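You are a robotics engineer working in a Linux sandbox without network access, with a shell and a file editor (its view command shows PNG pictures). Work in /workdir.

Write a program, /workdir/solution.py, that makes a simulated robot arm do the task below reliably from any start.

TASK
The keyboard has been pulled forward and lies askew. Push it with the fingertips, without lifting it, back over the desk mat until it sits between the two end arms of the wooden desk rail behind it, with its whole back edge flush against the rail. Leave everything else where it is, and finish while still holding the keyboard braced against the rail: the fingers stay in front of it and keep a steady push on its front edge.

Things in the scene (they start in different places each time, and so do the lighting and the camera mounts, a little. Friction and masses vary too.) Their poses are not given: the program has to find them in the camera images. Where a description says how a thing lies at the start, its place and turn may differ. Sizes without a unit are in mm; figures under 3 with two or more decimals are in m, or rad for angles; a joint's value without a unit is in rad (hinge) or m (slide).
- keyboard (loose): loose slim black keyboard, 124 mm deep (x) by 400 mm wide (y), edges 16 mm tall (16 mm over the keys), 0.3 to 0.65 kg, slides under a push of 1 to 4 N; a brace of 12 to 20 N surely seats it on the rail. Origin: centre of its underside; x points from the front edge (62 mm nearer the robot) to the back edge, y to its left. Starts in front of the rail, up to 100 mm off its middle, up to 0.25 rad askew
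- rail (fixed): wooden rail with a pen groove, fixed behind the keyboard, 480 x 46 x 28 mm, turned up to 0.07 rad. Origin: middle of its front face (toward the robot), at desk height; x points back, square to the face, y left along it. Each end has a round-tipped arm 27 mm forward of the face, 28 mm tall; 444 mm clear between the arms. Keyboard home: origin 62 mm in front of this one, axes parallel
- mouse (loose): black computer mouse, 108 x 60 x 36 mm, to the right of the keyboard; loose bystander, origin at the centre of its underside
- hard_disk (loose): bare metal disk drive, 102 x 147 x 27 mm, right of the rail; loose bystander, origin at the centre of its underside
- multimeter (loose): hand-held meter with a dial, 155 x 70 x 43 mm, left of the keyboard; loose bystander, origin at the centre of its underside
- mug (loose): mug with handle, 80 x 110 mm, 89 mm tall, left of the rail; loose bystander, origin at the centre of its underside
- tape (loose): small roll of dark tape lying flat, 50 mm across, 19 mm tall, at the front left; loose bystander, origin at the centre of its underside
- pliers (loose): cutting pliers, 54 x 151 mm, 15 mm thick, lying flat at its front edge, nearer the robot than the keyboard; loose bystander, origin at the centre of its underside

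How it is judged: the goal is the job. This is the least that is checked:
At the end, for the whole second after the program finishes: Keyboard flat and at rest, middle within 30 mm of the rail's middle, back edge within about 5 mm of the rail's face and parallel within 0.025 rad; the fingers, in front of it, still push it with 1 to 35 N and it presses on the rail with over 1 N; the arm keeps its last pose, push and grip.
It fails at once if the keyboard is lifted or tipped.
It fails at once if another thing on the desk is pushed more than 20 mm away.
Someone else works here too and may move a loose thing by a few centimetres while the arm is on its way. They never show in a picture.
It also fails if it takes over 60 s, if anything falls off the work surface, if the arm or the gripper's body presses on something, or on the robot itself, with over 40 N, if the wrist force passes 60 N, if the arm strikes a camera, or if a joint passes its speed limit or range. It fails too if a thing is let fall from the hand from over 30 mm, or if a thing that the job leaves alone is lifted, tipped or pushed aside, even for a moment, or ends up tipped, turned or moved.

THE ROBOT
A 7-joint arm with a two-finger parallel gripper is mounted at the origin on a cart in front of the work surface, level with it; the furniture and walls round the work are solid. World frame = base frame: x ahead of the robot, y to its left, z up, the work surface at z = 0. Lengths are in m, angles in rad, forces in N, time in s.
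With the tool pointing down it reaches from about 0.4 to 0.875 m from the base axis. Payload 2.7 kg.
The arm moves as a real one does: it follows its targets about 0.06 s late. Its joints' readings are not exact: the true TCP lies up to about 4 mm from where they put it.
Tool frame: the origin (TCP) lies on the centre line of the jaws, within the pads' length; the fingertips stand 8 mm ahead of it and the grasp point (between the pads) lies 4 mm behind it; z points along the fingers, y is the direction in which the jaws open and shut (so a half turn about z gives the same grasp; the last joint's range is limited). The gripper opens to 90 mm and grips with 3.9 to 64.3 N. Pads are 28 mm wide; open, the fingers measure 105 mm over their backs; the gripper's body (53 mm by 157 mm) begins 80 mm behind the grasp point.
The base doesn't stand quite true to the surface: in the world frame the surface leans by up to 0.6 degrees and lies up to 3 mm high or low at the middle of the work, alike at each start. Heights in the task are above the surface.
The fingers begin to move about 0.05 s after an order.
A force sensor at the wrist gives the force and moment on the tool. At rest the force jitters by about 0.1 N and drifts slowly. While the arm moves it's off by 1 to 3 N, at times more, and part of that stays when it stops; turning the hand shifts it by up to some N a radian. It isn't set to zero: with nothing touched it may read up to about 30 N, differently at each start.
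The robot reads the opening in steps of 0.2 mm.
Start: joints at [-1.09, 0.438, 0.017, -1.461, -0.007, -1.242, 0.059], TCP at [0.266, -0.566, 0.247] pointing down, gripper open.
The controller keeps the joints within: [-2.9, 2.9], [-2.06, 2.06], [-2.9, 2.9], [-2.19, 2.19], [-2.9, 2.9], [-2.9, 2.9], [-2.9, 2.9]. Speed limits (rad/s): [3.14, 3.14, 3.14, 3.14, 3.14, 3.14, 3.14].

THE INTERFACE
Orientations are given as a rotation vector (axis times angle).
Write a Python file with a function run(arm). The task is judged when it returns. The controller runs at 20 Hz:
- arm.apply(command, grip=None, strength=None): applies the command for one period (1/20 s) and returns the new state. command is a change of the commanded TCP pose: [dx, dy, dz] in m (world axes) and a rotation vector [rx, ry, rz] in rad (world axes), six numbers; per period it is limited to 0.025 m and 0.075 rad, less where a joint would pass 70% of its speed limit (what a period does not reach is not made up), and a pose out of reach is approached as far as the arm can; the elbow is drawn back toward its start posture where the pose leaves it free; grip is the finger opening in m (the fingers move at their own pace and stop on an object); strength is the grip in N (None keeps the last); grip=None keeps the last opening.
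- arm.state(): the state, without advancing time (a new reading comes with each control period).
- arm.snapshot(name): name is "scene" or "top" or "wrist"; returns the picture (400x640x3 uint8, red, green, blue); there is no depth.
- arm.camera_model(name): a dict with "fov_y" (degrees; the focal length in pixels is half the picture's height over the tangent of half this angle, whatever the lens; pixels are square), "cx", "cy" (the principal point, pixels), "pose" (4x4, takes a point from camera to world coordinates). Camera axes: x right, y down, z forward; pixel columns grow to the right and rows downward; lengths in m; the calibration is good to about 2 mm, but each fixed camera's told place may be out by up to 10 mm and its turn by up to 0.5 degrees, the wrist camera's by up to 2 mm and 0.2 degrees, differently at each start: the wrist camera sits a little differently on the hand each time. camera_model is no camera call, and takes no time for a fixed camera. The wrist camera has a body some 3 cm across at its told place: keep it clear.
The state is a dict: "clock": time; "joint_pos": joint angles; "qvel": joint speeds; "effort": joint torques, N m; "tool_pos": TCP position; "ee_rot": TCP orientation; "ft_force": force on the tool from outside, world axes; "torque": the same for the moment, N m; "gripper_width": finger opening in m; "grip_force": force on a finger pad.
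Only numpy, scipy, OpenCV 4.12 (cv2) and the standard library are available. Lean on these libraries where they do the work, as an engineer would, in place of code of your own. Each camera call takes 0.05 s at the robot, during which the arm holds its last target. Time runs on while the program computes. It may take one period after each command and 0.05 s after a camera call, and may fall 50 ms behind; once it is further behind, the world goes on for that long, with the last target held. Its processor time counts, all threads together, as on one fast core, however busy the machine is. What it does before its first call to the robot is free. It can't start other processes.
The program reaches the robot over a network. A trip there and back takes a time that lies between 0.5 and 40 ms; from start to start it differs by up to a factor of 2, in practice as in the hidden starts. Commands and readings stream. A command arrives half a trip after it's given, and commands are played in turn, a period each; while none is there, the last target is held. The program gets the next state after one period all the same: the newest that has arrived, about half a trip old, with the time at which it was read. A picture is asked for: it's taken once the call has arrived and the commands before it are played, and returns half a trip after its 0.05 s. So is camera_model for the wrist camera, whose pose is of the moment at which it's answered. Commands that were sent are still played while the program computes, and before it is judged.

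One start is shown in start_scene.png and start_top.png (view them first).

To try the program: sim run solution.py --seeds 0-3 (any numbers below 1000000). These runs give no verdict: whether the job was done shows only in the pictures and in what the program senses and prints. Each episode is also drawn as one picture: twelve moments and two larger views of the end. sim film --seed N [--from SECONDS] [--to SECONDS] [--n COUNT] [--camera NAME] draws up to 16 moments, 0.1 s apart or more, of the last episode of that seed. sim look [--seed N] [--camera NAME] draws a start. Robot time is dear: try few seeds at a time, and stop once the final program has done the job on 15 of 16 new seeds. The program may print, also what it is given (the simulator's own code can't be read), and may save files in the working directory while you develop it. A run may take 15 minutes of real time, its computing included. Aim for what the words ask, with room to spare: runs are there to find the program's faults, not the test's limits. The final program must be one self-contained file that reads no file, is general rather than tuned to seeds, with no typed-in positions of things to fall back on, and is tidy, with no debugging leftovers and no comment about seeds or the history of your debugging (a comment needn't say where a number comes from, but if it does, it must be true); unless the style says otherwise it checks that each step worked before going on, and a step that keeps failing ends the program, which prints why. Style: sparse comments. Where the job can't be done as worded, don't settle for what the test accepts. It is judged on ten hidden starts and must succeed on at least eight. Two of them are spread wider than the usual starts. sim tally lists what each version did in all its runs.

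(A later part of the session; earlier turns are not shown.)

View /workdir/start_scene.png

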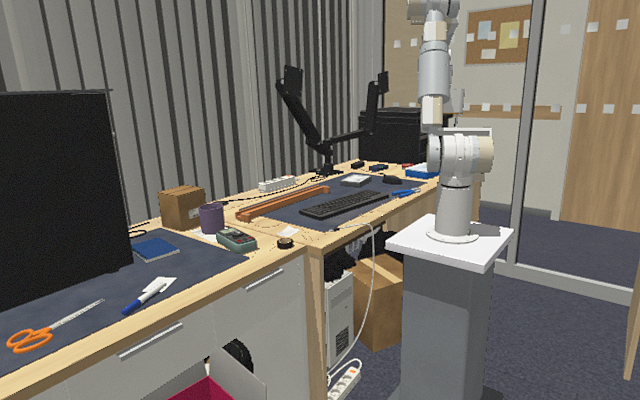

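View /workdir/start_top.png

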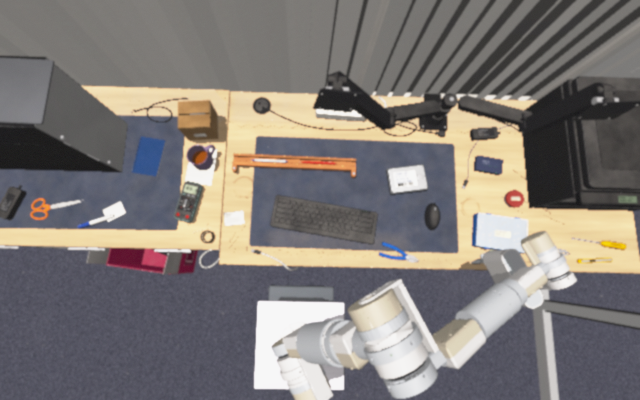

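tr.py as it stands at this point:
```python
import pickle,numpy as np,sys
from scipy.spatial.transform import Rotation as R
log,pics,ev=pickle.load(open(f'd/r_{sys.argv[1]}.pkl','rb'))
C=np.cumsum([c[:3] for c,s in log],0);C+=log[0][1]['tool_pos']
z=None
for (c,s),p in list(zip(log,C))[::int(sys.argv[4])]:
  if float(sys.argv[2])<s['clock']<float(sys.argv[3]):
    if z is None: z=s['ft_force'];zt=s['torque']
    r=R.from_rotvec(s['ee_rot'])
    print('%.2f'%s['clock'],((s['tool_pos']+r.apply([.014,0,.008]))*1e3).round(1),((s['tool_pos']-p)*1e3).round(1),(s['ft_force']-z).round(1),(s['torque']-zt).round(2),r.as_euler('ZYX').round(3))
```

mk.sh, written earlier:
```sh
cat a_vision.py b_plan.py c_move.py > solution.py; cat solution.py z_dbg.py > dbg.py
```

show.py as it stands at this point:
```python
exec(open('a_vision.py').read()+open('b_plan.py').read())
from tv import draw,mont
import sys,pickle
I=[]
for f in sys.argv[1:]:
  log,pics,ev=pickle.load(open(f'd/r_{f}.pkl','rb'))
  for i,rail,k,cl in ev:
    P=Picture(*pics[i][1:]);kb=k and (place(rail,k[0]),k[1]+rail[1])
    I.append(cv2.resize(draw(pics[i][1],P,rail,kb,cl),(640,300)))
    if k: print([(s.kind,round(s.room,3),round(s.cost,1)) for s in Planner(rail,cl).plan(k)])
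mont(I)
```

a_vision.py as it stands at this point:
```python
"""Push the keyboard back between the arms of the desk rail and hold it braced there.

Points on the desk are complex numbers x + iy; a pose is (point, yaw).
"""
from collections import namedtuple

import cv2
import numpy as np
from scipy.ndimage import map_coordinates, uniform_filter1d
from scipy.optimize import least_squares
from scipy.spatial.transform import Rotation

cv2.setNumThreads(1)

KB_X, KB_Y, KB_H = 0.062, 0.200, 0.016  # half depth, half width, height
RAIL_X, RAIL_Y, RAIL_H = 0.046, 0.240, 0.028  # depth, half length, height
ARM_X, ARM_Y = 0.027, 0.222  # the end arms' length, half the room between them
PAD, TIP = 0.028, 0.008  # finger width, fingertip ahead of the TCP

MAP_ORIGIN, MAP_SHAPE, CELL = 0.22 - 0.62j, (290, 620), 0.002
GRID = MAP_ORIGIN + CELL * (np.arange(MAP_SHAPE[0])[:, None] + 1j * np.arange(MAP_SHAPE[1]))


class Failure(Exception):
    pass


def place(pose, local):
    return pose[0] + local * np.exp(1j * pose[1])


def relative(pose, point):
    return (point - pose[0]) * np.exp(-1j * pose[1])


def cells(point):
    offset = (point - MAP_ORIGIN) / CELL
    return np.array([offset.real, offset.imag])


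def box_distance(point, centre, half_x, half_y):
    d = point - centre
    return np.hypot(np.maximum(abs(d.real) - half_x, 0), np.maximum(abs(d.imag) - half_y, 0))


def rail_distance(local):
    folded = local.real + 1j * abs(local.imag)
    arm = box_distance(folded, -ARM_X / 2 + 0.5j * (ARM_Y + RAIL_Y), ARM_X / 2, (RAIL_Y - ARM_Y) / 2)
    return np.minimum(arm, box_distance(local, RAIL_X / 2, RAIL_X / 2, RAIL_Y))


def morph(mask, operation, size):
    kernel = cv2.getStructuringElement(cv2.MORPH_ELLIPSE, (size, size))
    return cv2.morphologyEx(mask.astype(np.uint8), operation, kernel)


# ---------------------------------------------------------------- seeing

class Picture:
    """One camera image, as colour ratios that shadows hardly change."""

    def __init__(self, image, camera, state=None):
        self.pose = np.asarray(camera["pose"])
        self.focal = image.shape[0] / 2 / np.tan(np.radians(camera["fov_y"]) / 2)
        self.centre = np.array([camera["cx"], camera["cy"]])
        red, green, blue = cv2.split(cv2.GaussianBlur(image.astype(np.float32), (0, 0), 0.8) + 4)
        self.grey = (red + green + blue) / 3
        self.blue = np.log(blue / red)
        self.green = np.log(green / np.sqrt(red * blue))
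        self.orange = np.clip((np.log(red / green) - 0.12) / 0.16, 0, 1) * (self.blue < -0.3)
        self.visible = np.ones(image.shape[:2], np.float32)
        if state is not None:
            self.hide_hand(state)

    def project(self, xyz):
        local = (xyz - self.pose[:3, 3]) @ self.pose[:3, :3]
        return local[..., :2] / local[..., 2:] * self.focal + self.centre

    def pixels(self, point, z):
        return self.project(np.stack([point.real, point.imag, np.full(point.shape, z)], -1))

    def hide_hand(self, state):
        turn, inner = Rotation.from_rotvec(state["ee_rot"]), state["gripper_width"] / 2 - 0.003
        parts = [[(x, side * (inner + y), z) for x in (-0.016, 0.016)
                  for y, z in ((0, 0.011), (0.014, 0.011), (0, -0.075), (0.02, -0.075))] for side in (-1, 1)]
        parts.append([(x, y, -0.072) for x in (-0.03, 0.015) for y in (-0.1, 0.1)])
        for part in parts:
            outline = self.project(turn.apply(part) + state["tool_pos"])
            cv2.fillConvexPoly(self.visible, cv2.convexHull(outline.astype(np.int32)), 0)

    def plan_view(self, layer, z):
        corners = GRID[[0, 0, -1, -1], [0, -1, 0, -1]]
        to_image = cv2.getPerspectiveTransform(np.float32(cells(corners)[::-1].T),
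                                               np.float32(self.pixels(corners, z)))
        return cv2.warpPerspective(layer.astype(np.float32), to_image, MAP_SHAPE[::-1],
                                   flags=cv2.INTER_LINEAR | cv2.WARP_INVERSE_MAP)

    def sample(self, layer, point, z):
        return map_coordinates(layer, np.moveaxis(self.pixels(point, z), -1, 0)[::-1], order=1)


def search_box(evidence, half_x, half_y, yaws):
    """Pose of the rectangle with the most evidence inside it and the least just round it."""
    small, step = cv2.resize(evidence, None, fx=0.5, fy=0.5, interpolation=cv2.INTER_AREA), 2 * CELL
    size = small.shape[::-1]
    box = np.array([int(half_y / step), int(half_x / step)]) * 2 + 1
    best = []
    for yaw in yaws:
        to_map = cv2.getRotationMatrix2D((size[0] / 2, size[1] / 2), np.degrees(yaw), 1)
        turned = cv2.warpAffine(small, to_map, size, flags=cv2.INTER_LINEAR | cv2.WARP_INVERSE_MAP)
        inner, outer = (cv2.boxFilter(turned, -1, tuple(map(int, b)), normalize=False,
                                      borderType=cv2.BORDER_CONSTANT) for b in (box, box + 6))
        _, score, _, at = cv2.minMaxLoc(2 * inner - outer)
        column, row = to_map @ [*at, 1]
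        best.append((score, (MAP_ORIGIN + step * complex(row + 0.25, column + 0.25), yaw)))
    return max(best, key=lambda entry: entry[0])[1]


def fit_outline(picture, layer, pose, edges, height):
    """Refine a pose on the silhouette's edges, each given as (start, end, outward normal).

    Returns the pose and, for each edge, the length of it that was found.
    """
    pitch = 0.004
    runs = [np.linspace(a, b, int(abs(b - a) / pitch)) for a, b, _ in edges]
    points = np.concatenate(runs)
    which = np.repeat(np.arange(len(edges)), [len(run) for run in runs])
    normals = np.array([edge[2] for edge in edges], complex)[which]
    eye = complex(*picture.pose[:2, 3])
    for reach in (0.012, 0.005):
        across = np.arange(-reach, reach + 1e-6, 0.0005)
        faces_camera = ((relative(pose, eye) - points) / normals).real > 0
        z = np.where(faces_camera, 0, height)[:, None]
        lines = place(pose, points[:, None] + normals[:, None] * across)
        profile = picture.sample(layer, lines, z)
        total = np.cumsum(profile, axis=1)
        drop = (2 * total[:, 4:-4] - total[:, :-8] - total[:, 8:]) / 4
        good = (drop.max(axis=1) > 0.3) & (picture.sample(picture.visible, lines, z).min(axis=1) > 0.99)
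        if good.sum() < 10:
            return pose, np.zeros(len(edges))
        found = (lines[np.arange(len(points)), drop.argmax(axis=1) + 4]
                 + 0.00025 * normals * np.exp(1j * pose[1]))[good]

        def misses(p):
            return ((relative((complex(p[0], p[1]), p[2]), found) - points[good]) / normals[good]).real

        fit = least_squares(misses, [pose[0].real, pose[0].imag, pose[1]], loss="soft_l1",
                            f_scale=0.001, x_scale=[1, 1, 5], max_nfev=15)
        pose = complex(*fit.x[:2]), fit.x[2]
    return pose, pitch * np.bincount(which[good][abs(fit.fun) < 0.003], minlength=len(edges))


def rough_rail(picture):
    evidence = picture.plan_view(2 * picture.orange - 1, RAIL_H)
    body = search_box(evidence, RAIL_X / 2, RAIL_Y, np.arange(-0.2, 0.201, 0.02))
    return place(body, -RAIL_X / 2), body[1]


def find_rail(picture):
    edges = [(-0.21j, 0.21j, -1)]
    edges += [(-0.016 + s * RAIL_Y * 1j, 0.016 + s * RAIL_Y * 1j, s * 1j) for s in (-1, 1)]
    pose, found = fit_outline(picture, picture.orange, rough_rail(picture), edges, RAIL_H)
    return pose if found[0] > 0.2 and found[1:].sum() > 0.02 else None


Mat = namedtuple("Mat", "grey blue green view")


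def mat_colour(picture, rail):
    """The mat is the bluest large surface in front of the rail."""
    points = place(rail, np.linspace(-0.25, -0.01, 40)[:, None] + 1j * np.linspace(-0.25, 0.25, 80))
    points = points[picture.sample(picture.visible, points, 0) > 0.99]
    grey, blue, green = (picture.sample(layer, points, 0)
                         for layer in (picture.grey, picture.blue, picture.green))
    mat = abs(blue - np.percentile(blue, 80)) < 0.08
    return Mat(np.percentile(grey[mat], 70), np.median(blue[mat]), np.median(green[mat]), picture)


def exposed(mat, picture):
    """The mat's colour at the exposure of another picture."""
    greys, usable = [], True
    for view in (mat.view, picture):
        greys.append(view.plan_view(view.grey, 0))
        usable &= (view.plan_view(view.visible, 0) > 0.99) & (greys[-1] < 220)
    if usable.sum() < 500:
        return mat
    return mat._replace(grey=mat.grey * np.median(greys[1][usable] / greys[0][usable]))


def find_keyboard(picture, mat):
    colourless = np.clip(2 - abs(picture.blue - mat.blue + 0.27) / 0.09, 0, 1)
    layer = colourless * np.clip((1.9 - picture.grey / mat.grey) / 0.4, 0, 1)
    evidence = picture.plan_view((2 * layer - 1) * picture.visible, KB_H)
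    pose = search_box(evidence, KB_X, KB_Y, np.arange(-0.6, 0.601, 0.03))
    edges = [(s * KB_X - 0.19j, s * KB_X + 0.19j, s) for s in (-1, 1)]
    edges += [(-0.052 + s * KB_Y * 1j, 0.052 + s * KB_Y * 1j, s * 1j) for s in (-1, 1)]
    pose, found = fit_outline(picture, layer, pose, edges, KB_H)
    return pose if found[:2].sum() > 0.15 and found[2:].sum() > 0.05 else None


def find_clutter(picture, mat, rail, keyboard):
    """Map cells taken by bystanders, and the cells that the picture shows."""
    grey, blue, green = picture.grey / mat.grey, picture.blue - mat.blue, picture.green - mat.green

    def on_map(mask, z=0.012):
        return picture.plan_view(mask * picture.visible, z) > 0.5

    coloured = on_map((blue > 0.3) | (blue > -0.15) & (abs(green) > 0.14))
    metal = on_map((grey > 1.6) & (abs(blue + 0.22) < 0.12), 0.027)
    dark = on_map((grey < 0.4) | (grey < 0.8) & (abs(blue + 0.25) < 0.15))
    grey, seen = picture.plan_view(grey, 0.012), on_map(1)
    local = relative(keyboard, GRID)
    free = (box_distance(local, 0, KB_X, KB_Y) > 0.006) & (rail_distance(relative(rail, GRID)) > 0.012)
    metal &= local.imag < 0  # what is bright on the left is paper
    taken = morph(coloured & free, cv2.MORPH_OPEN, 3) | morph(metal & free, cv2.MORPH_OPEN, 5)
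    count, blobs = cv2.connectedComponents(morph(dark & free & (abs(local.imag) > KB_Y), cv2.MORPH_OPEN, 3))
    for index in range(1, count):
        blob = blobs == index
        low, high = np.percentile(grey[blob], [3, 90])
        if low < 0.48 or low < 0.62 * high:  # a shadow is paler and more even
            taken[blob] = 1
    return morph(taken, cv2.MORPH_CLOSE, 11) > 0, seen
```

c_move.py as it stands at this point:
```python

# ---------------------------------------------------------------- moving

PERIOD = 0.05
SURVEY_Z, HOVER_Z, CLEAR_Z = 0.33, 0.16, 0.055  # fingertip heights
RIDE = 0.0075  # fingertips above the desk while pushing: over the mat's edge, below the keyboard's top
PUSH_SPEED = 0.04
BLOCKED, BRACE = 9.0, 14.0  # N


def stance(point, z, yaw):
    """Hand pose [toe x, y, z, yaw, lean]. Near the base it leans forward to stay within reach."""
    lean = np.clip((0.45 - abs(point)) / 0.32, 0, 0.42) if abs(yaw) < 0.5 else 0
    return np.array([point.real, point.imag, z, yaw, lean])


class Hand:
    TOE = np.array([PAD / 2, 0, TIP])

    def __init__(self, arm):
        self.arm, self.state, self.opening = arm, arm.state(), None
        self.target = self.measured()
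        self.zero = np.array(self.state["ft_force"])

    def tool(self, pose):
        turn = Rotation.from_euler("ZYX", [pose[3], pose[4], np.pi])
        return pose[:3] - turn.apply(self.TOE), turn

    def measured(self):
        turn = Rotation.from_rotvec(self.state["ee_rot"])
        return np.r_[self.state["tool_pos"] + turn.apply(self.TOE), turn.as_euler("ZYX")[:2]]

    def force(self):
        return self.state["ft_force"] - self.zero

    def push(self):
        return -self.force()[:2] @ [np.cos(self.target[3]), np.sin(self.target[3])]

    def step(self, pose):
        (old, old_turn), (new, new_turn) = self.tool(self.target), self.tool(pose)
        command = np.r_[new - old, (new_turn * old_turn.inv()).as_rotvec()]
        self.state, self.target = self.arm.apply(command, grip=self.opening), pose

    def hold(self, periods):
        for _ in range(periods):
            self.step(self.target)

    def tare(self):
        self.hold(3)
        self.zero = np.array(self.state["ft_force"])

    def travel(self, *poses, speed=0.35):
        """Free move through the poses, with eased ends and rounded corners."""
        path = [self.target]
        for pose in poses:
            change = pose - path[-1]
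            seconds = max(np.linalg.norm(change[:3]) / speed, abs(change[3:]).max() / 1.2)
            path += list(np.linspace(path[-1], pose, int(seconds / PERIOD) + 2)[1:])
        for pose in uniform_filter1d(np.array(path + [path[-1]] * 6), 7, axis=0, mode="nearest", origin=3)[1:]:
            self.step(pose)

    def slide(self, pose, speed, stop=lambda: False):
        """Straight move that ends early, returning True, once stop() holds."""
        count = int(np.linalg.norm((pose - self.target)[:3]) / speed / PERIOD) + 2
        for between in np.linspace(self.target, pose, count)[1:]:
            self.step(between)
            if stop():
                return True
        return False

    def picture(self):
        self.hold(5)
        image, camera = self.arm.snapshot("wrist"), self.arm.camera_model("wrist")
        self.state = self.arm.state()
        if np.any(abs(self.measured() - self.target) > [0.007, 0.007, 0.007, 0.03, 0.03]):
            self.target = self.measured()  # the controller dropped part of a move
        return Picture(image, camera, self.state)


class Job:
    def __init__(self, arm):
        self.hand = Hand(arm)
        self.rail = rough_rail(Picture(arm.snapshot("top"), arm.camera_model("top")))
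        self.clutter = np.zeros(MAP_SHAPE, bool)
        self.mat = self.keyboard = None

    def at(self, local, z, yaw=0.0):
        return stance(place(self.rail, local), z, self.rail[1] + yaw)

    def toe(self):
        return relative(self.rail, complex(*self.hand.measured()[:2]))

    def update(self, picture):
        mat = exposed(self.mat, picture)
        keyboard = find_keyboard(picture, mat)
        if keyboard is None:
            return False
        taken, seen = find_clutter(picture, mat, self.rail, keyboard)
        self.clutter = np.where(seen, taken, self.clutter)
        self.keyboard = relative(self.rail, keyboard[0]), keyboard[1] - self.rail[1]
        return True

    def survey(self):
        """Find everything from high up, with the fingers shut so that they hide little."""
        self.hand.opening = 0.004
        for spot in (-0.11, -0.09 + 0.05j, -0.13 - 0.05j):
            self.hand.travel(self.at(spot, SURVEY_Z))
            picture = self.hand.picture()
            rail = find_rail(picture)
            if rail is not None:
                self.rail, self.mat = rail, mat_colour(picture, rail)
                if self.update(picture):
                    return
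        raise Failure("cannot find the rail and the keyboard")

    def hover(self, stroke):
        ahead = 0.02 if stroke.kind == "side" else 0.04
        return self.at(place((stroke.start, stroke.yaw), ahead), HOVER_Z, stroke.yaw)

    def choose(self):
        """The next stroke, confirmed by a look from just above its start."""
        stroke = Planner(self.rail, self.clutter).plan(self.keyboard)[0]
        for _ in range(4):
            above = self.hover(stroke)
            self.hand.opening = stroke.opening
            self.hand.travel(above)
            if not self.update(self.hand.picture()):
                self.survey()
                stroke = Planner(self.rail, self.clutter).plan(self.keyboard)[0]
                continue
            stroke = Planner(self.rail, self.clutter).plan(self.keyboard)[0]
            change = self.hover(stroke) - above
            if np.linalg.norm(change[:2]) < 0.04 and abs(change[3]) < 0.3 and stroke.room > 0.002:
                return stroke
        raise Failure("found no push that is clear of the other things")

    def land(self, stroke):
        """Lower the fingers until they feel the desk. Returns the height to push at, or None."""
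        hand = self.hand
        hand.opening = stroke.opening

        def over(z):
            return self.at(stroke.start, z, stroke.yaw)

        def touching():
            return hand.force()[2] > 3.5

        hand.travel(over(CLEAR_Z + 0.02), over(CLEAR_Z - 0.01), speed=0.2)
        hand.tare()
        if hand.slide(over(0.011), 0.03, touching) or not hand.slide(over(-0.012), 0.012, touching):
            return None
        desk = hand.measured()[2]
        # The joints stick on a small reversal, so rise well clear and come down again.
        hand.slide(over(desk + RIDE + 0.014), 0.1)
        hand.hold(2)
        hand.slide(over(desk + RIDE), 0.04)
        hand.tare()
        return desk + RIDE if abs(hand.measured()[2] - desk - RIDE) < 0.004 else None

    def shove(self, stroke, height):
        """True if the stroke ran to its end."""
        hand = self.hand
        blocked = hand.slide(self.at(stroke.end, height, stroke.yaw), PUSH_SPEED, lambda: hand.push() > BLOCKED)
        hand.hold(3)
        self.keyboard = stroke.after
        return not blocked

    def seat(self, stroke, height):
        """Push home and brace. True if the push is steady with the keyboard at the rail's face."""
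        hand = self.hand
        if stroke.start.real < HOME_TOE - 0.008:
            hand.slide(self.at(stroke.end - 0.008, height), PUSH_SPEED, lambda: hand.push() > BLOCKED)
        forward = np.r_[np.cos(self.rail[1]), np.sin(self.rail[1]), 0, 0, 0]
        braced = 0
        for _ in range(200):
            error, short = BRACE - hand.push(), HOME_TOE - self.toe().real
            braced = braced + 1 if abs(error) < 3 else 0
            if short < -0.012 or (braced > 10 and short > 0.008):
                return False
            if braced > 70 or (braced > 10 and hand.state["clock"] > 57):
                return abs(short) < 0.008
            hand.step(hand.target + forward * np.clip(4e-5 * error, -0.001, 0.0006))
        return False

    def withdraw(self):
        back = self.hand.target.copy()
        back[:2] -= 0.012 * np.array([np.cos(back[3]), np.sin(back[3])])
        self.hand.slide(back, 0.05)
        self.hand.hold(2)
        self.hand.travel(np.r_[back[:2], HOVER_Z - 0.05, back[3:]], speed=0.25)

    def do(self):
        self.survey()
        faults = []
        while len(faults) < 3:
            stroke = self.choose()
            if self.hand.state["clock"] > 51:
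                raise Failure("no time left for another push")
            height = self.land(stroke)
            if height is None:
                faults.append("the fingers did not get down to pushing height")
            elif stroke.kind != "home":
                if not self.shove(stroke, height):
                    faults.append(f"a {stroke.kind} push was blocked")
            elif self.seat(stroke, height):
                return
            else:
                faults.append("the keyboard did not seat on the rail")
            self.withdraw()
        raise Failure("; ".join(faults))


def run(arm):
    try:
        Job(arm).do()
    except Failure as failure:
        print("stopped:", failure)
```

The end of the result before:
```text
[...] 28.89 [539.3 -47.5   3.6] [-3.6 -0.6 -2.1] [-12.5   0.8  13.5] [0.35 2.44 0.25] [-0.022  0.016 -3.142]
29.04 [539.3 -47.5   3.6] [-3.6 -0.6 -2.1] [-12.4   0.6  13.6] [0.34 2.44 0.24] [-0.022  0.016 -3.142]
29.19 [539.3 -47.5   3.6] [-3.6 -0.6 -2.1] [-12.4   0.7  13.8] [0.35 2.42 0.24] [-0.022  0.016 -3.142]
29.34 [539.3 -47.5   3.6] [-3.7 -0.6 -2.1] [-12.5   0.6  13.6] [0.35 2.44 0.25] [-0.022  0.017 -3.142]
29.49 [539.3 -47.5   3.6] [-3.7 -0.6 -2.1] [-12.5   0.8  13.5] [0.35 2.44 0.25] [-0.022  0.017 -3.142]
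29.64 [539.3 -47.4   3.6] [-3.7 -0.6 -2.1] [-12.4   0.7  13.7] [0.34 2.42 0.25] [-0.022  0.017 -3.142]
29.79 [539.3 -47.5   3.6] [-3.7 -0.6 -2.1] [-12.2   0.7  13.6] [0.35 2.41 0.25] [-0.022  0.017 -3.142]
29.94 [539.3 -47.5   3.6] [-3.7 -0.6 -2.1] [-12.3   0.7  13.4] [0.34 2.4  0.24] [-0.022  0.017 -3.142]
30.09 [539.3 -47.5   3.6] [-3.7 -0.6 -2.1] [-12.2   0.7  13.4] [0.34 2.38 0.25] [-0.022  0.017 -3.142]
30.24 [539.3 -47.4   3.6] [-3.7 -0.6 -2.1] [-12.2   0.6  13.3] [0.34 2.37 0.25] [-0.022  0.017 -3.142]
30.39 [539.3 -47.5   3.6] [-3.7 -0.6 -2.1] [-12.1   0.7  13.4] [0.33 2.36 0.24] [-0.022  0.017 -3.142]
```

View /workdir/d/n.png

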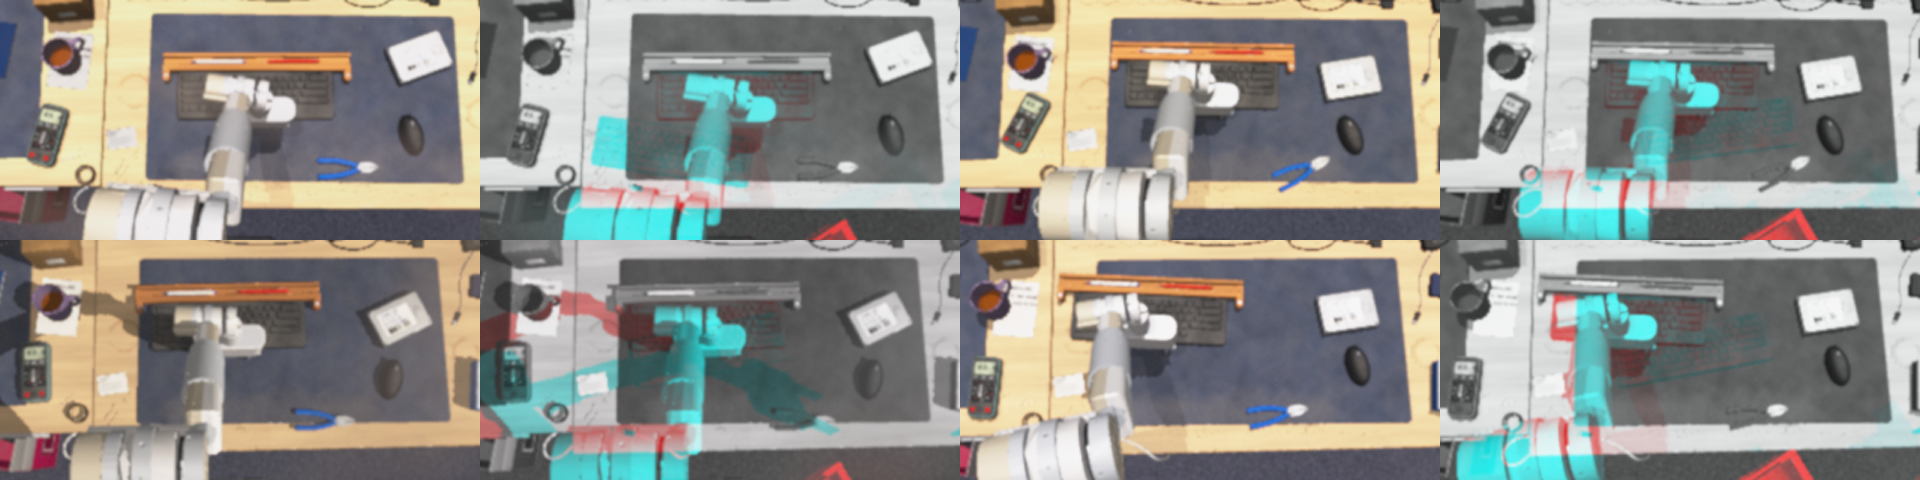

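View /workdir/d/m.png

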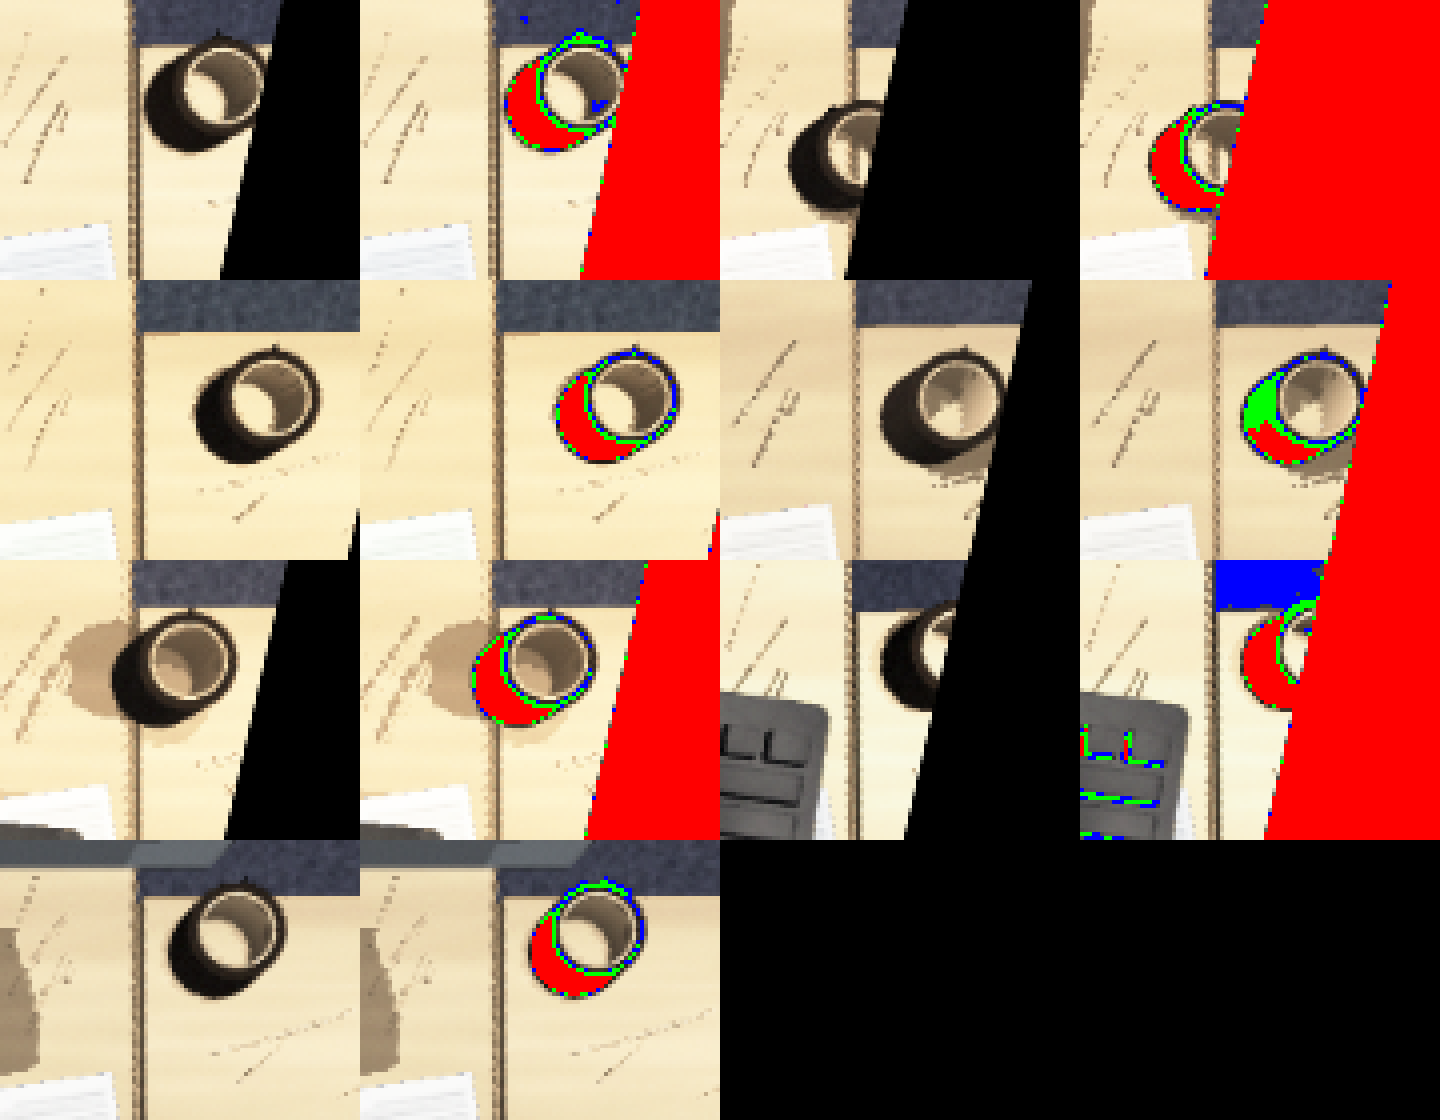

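```bash
cd /workdir; python3 - <<'E'
s=open('a_vision.py').read()
s=s.replace("import map_coordinates,","import binary_fill_holes, map_coordinates,")
s=s.replace('''    grey, seen = picture''','''    dark |= binary_fill_holes(morph(on_map((grey < 0.68) & (blue < -0.4)), cv2.MORPH_CLOSE, 3))  # the tape's ring
    grey, seen = picture''')
open('a_vision.py','w').write(s)
s=open('c_move.py').read()
s=s.replace("RIDE = 0.0075","RIDE = 0.0065").replace("9.0, 14.0  # N","12.0, 15.0  # N\nUP = np.array([0, 0, 1, 0, 0])")
s=s.replace("if abs(hand.measured()[2] - desk - RIDE) < 0.004 else","if 0.004 < hand.measured()[2] - desk < 0.012 else")
a=s.index("    def slide(");b=s.index("    def picture")
s=s[:a]+'''    def line(self, pose, speed):
        count = int(np.linalg.norm((pose - self.target)[:3]) / speed / PERIOD) + 2
        return np.linspace(self.target, pose, count)[1:]

    def slide(self, pose, speed, stop=lambda: False):
        """Straight move that ends early, returning True, once stop() holds."""
        for between in self.line(pose, speed):
            self.step(between)
            if stop():
                return True
        return False

    def drive(self, pose):
        """Push along a line, easing up if the fingers bear down. False if it is blocked."""
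        lift = 0.0
        for between in self.line(pose, PUSH_SPEED):
            if self.force()[2] > 4:
                lift = min(lift + 0.0001, 0.0025)
            self.step(between + lift * UP)
            if self.push() > BLOCKED:
                return False
        return True

'''+s[b:]
a=s.index("    def shove(");b=s.index("    def withdraw")
s=s[:a]+'''    def shove(self, stroke, height):
        arrived = self.hand.drive(self.at(stroke.end, height, stroke.yaw))
        self.hand.hold(3)
        self.keyboard = stroke.after
        return arrived

    def seat(self, stroke, height):
        """Push home and brace. True if the push is steady with the keyboard at the rail's face."""
        hand = self.hand
        if stroke.start.real < HOME_TOE - 0.008:
            hand.drive(self.at(stroke.end - 0.008, height))
        forward = np.r_[np.cos(self.rail[1]), np.sin(self.rail[1]), 0, 0, 0]
        braced = 0
        for _ in range(200):
            error, short = BRACE - hand.push(), HOME_TOE - self.toe().real
            braced = braced + 1 if abs(error) < 3 else 0
            if short < -0.012 or (braced > 10 and short > 0.008):
                return False
            if braced > 70 or (braced > 10 and hand.state["clock"] > 57):
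                return abs(short) < 0.008
            # Friction drags the keyboard down on the mat; keep that small so the push reaches the rail.
            drag = hand.force()[2] - 0.4 * max(hand.push(), 8)
            rise = np.clip(2e-5 * drag, -0.0001 if hand.target[2] > height else 0,
                           0.00015 if hand.target[2] < height + 0.006 else 0)
            hand.step(hand.target + forward * np.clip(4e-5 * error, -0.001, 0.0006) + UP * rise)
        return False

'''+s[b:]
open('c_move.py','w').write(s)
E
sh mk.sh; sim run dbg.py --seeds 23,19 | tee d/out; R=$(grep -o 'r_[0-9a-f]*' d/out | cut -c3-); python3 show.py $R >/dev/null; for r in $R; do python3 tr.py $r 0 60 4 | tail -38; echo; done
```

View /workdir/d/m.png

```text
seed 23: ran (37.73 s, 0.37 s of it while the program computed)
  peaks (forces smoothed over 0.04 s; joint_speed as a share of its limit): {'wrist_N': 16.37, 'joint_speed': 0.48}; upsets: ['keyboard was moved 27 mm at 3.1 s']
  printed:
      2.4 update (True, array([-0.179 ,  0.112 , -0.0484]), 'mid y 0.1150')
      3.9 update (True, array([-0.1576,  0.1311, -0.0463]), 'mid y 0.1340')
      3.9 choose front [-0.236+0.134j -0.197+0.134j] op 0.090 after [-0.135+0.134j -0.   +0.j   ] room 0.066
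      8.2 land 0.0069 at 0.0087 q [ 0.35  0.45 -0.06 -2.14  0.05 -0.55  0.31]
      9.3 shove (True, array([-0.2, -0.1, -0.3]), np.float64(0.0078))
     12.4 update (True, array([-0.1339,  0.1353, -0.0037]), 'mid y 0.1356')
     12.4 choose side [-0.133+0.349j -0.134+0.2j  ] op 0.078 after [-0.134-0.j -0.004+0.j] room 0.032
     16.6 land 0.0065 at 0.0096 q [ 0.6   0.72 -0.04 -1.61  0.03 -0.82  2.18]
     20.5 shove (True, array([-0. ,  0.7, -0.3]), np.float64(0.0074))
     23.5 update (True, array([-0.135 , -0.002 , -0.0038]), 'mid y -0.0018')
     23.5 choose home [-0.211-0.002j -0.124+0.j   ] op 0.090 after [-0.062+0.j -0.   +0.j] room 0.058
     27.8 land 0.0059 at 0.0076 q [ 0.04  0.46 -0.07 -2.12  0.06 -0.55 -0.02]
     35.2 seat (np.True_, array([-14.8,   1.6,   6.1]), np.complex128(-0.1241-0.0004j), np.float64(0.0066))
    force change over last s [-0.1  0.1  0.2]
    d/r_436857.pkl
seed 19: ran (27.04 s, 0.28 s of it while the program computed)
  peaks (forces smoothed over 0.04 s; joint_speed as a share of its limit): {'wrist_N': 16.67, 'joint_speed': 0.49}
  printed:
      2.5 update (True, array([-0.1094,  0.0662,  0.0773]), 'mid y 0.0614')
      4.5 update (True, array([-0.1091,  0.0674,  0.0738]), 'mid y 0.0629')
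      4.5 choose side [-0.125+0.281j -0.119+0.204j] op 0.078 after [-0.105+0.005j  0.074+0.j   ] room 0.042
      8.8 land 0.006 at 0.0086 q [ 0.42  0.69  0.01 -1.65 -0.01 -0.8   1.99]
     10.9 shove (True, array([-0.1,  0.9, -0.5]), np.float64(0.007))
     13.8 update (True, array([-0.1057,  0.0031,  0.0714]), 'mid y -0.0013')
     13.8 choose home [-0.185-0.001j -0.124+0.j   ] op 0.090 after [-0.062+0.j  0.   +0.j] room 0.097
     18.1 land 0.006 at 0.0082 q [-0.03  0.52 -0.03 -2.    0.03 -0.62 -0.02]
     24.6 seat (np.True_, array([-15.2,  -1.3,   6.2]), np.complex128(-0.1257-0.0005j), np.float64(0.0068))
    force change over last s [-0.  -0.1  0.3]
    d/r_998438.pkl
seed 19 drawn, picture: /workdir/pics/film_20_19.png
seed 23 drawn, picture: /workdir/pics/film_20_23.png
2 run
28.74 [493.6 -42.5   6.8] [-2.3 -0.9  0.9] [-1.9  0.5 -1.3] [-0.01  0.15  0.16] [-5.600e-02 -2.000e-03  3.141e+00]
28.94 [501.4 -43.8   6.9] [-2.5 -1.9  1. ] [-1.8  0.2 -0.2] [-0.1   0.18  0.13] [-6.000e-02 -2.000e-03  3.141e+00]
29.14 [509.7 -42.8   6.9] [-2.1 -0.7  1. ] [-2.2  0.9  0.9] [-0.12  0.22  0.12] [-5.700e-02 -2.000e-03 -3.141e+00]
29.34 [517.7 -42.7   6.9] [-2.  -0.4  1. ] [-3.   0.6  2.2] [-0.05  0.26  0.14] [-5.600e-02 -2.000e-03 -3.141e+00]
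29.54 [525.7 -42.9   6.9] [-1.9 -0.3  1. ] [-2.4  0.3  2. ] [-0.06  0.29  0.13] [-5.500e-02 -2.000e-03 -3.141e+00]
29.74 [533.6 -43.1   6.8] [-1.9 -0.3  0.9] [-2.2  0.5  2.1] [-0.05  0.28  0.14] [-5.500e-02 -2.000e-03 -3.142e+00]
29.94 [539.2 -43.3   6.8] [ 0.1 -0.3  0.9] [-2.5  0.7  2.3] [-0.04  0.25  0.15] [-5.500e-02 -2.000e-03 -3.142e+00]
30.14 [540.6 -43.4   6.7] [-0.6 -0.3  0.8] [-2.5  0.5  1.6] [-0.04  0.24  0.15] [-5.500e-02 -2.000e-03 -3.142e+00]
30.34 [542.8 -43.5   6.7] [-0.5 -0.3  0.8] [-2.3  0.8  1.4] [-0.03  0.24  0.14] [-5.500e-02 -2.000e-03 -3.142e+00]
30.54 [545.  -43.7   6.8] [-0.5 -0.3  0.9] [-2.3  0.8  1.3] [-0.02  0.23  0.14] [-5.500e-02 -2.000e-03 -3.142e+00]
30.74 [545.3 -43.7   6.6] [-1.9 -0.3  0.7] [-6.9  1.4  6.8] [0.16 1.2  0.22] [-5.400e-02  2.000e-03 -3.142e+00]
30.94 [545.3 -43.7   6.6] [-3.1 -0.2  0.5] [-8.9  1.7  7.5] [0.22 1.61 0.26] [-0.055  0.005 -3.141]
31.14 [545.3 -43.7   6.6] [-4.  -0.2  0.2] [-10.4   1.8   7.7] [0.25 1.9  0.27] [-0.055  0.007 -3.141]
31.34 [545.4 -43.7   6.6] [-4.8 -0.1  0. ] [-11.4   1.8   7.8] [0.26 2.13 0.28] [-0.055  0.009 -3.141]
31.54 [545.4 -43.7   6.6] [-5.4 -0.1 -0.2] [-12.3   1.8   7.4] [0.28 2.3  0.29] [-0.055  0.01  -3.141]
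31.74 [545.4 -43.7   6.6] [-5.8 -0.1 -0.3] [-12.8   1.9   7.3] [0.28 2.44 0.3 ] [-0.055  0.011 -3.141]
31.94 [545.4 -43.7   6.6] [-6.2 -0.1 -0.5] [-13.5   2.    7.3] [0.3  2.56 0.3 ] [-0.055  0.012 -3.141]
32.14 [545.4 -43.7   6.6] [-6.5 -0.  -0.6] [-13.5   2.3   7.1] [0.31 2.63 0.31] [-0.055  0.013 -3.141]
32.34 [545.4 -43.7   6.6] [-6.8 -0.  -0.7] [-13.9   2.    7. ] [0.31 2.71 0.32] [-0.055  0.013 -3.141]
32.54 [545.4 -43.7   6.6] [-7.  -0.  -0.8] [-14.5   2.    6.9] [0.32 2.77 0.32] [-0.055  0.014 -3.141]
32.74 [545.4 -43.7   6.6] [-7.2 -0.  -0.8] [-14.6   2.2   6.8] [0.32 2.81 0.32] [-0.055  0.014 -3.141]
32.94 [545.4 -43.7   6.6] [-7.3  0.  -0.9] [-14.7   2.    6.8] [0.32 2.85 0.33] [-0.055  0.015 -3.141]
33.14 [545.4 -43.7   6.6] [-7.4  0.  -0.9] [-14.9   2.    6.7] [0.31 2.88 0.32] [-0.055  0.015 -3.141]
33.34 [545.4 -43.7   6.6] [-7.5  0.  -0.9] [-15.    2.1   6.7] [0.32 2.91 0.33] [-0.055  0.015 -3.141]
33.54 [545.4 -43.7   6.6] [-7.6  0.  -1. ] [-15.1   2.2   6.7] [0.32 2.92 0.33] [-0.055  0.015 -3.141]
33.74 [545.4 -43.7   6.6] [-7.6  0.  -1. ] [-15.2   2.1   6.5] [0.33 2.93 0.33] [-0.055  0.015 -3.141]
33.94 [545.4 -43.7   6.6] [-7.7  0.  -1. ] [-15.1   2.2   6.4] [0.32 2.95 0.33] [-0.055  0.015 -3.141]
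34.14 [545.4 -43.7   6.6] [-7.7  0.  -1. ] [-15.4   2.1   6.7] [0.33 2.96 0.32] [-0.055  0.015 -3.141]
34.34 [545.4 -43.7   6.6] [-7.8  0.  -1. ] [-15.3   2.    6.5] [0.32 2.96 0.33] [-0.055  0.016 -3.141]
34.54 [545.4 -43.7   6.6] [-7.8  0.  -1. ] [-15.4   2.    6.3] [0.32 2.97 0.33] [-0.055  0.016 -3.141]
34.74 [545.4 -43.7   6.6] [-7.8  0.  -1. ] [-15.5   2.    6.4] [0.32 2.98 0.33] [-0.055  0.016 -3.141]
34.94 [545.4 -43.7   6.6] [-7.8  0.  -1. ] [-15.4   2.2   6.4] [0.33 2.98 0.34] [-0.055  0.016 -3.141]
35.14 [545.4 -43.7   6.6] [-7.8  0.  -1. ] [-15.4   2.1   6.4] [0.32 2.99 0.33] [-0.055  0.016 -3.141]
35.34 [545.4 -43.7   6.6] [-7.8  0.  -1. ] [-15.5   2.1   6.5] [0.33 3.   0.33] [-0.055  0.016 -3.141]
35.54 [545.4 -43.7   6.6] [-7.8  0.  -1. ] [-15.7   2.2   6.6] [0.33 2.99 0.33] [-0.055  0.016 -3.141]
35.74 [545.4 -43.7   6.6] [-7.8  0.  -1. ] [-15.7   2.    6.8] [0.33 3.   0.34] [-0.055  0.016 -3.141]
35.94 [545.4 -43.7   6.6] [-7.8  0.  -1. ] [-15.5   2.1   6.9] [0.33 3.01 0.33] [-0.055  0.016 -3.141]
36.14 [545.4 -43.7   6.6] [-7.8  0.  -1. ] [-15.4   2.1   6.9] [0.34 3.01 0.33] [-0.055  0.016 -3.141]

18.00 [512.4 -62.4   9.9] [ 2.7 -0.5  3.7] [ 0.3  0.  -0.2] [-0.15  0.25  0.21] [-0.065 -0.007 -3.141]
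18.20 [511.4 -62.5   7.3] [-2.3 -0.4  1.2] [0.1 0.1 0.1] [-0.16  0.28  0.2 ] [-6.500e-02 -3.000e-03  3.142e+00]
18.40 [518.6 -62.7   6.2] [-3.  -0.3  0.2] [-0.2  0.2 -0.1] [-0.15  0.27  0.21] [-6.500e-02 -2.000e-03  3.142e+00]
18.60 [526.7 -63.    6.6] [-2.7 -0.2  0.5] [-1.2  0.   0.5] [-0.08  0.48  0.26] [-6.400e-02 -1.000e-03  3.142e+00]
18.80 [535.1 -63.4   6.7] [-2.3 -0.3  0.6] [-1.   0.4 -0.8] [-0.15  0.43  0.25] [-6.400e-02 -1.000e-03  3.142e+00]
19.00 [543.1 -63.8   6.9] [-2.1 -0.4  0.8] [-0.7  0.4 -0.6] [-0.16  0.41  0.25] [-6.400e-02 -2.000e-03  3.141e+00]
19.20 [551.  -64.1   7. ] [-2.1 -0.4  0.9] [-0.4  0.4 -0.8] [-0.15  0.42  0.24] [-6.600e-02 -2.000e-03  3.141e+00]
19.40 [558.7 -64.5   7.1] [-2.2 -0.5  1. ] [-1.2  0.1 -0.3] [-0.15  0.44  0.21] [-6.700e-02 -2.000e-03  3.141e+00]
19.60 [564.4 -64.8   7.1] [-0.3 -0.5  1. ] [-0.9  0.4 -0.2] [-0.13  0.44  0.21] [-6.700e-02 -2.000e-03  3.141e+00]
19.80 [566.1 -64.9   7.1] [-0.8 -0.4  1. ] [-1.2 -0.2 -0.6] [-0.13  0.45  0.21] [-6.700e-02 -2.000e-03  3.141e+00]
20.00 [568.6 -64.9   7.1] [-0.7 -0.4  1. ] [-1.9 -0.5  0.9] [-0.16  0.64  0.3 ] [-6.500e-02 -1.000e-03  3.141e+00]
20.20 [569.  -65.1   6.9] [-2.1 -0.4  0.8] [-6.6  0.7  5.7] [0.23 1.57 0.53] [-6.500e-02  2.000e-03  3.141e+00]
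20.40 [569.1 -65.    6.8] [-3.2 -0.3  0.6] [-8.7  0.5  6.8] [0.23 1.99 0.63] [-0.065  0.005  3.141]
20.60 [569.1 -65.    6.8] [-4.1 -0.3  0.3] [-10.3   0.2   7.1] [0.2  2.31 0.65] [-0.064  0.007  3.141]
20.80 [569.1 -65.    6.8] [-4.8 -0.2  0.1] [-11.3  -0.    7.2] [0.15 2.53 0.64] [-0.064  0.009  3.141]
21.00 [569.1 -65.    6.8] [-5.3 -0.2 -0.1] [-12.2  -0.2   7. ] [0.11 2.71 0.63] [-0.064  0.01   3.141]
21.20 [569.1 -65.    6.8] [-5.8 -0.1 -0.3] [-12.7  -0.3   7.3] [0.08 2.85 0.61] [-0.064  0.011  3.141]
21.40 [569.1 -65.    6.8] [-6.1 -0.1 -0.5] [-13.3  -0.6   7. ] [0.06 2.96 0.59] [-0.064  0.012  3.141]
21.60 [569.1 -65.    6.8] [-6.4 -0.1 -0.6] [-13.7  -0.7   6.6] [0.02 3.06 0.57] [-0.063  0.013  3.142]
21.80 [569.1 -65.    6.8] [-6.7 -0.1 -0.7] [-14.   -0.7   6.4] [0.01 3.13 0.55] [-0.063  0.014  3.142]
22.00 [569.1 -65.    6.8] [-6.9 -0.1 -0.8] [-14.2  -1.    6.5] [-0.01  3.19  0.54] [-0.063  0.014  3.142]
22.20 [569.2 -65.    6.8] [-7.  -0.1 -0.9] [-14.5  -1.    6.4] [-0.02  3.24  0.52] [-0.063  0.015  3.142]
22.40 [569.2 -65.    6.8] [-7.2 -0.  -1. ] [-14.7  -1.1   6.3] [-0.04  3.28  0.49] [-0.063  0.015  3.142]
22.60 [569.2 -65.    6.8] [-7.3 -0.  -1. ] [-14.8  -1.2   6.3] [-0.05  3.32  0.49] [-0.063  0.015  3.142]
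22.80 [569.2 -65.    6.8] [-7.3 -0.  -1.1] [-14.9  -1.1   6.1] [-0.06  3.34  0.46] [-0.063  0.016  3.142]
23.00 [569.2 -65.    6.8] [-7.4 -0.  -1.1] [-15.1  -1.1   6.1] [-0.08  3.37  0.45] [-0.063  0.016  3.142]
23.20 [569.2 -65.    6.9] [-7.4 -0.  -1.2] [-15.   -1.3   6.2] [-0.08  3.37  0.44] [-0.063  0.016  3.142]
23.40 [569.2 -65.    6.9] [-7.5 -0.  -1.2] [-15.2  -1.2   6. ] [-0.09  3.39  0.42] [-0.063  0.016  3.142]
23.60 [569.2 -65.    6.8] [-7.5 -0.  -1.2] [-15.1  -1.4   6. ] [-0.09  3.4   0.4 ] [-0.063  0.016  3.142]
23.80 [569.2 -65.    6.8] [-7.5 -0.  -1.3] [-15.2  -1.2   6. ] [-0.09  3.4   0.39] [-0.062  0.016  3.142]
24.00 [569.2 -65.    6.9] [-7.5 -0.  -1.3] [-15.2  -1.3   6. ] [-0.11  3.41  0.38] [-0.062  0.016  3.142]
24.20 [569.2 -65.    6.9] [-7.6 -0.  -1.3] [-15.4  -1.3   5.9] [-0.1   3.42  0.37] [-0.062  0.016  3.142]
24.40 [569.2 -65.    6.9] [-7.6 -0.  -1.3] [-15.1  -1.4   5.7] [-0.11  3.43  0.36] [-0.062  0.016  3.142]
24.60 [569.2 -65.    6.8] [-7.6 -0.  -1.3] [-15.2  -1.4   5.8] [-0.11  3.43  0.35] [-0.062  0.017  3.142]
24.80 [569.2 -65.    6.8] [-7.6 -0.  -1.3] [-15.3  -1.2   6. ] [-0.12  3.44  0.34] [-0.062  0.017  3.142]
25.00 [569.2 -65.    6.8] [-7.6 -0.  -1.3] [-15.3  -1.2   6.1] [-0.12  3.44  0.33] [-0.062  0.017  3.142]
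25.20 [569.2 -65.    6.8] [-7.6 -0.  -1.3] [-15.1  -1.3   5.9] [-0.11  3.46  0.32] [-0.062  0.017  3.142]
25.40 [569.2 -65.    6.8] [-7.6 -0.  -1.3] [-15.3  -1.2   6.1] [-0.12  3.46  0.32] [-0.062  0.017  3.142]
```

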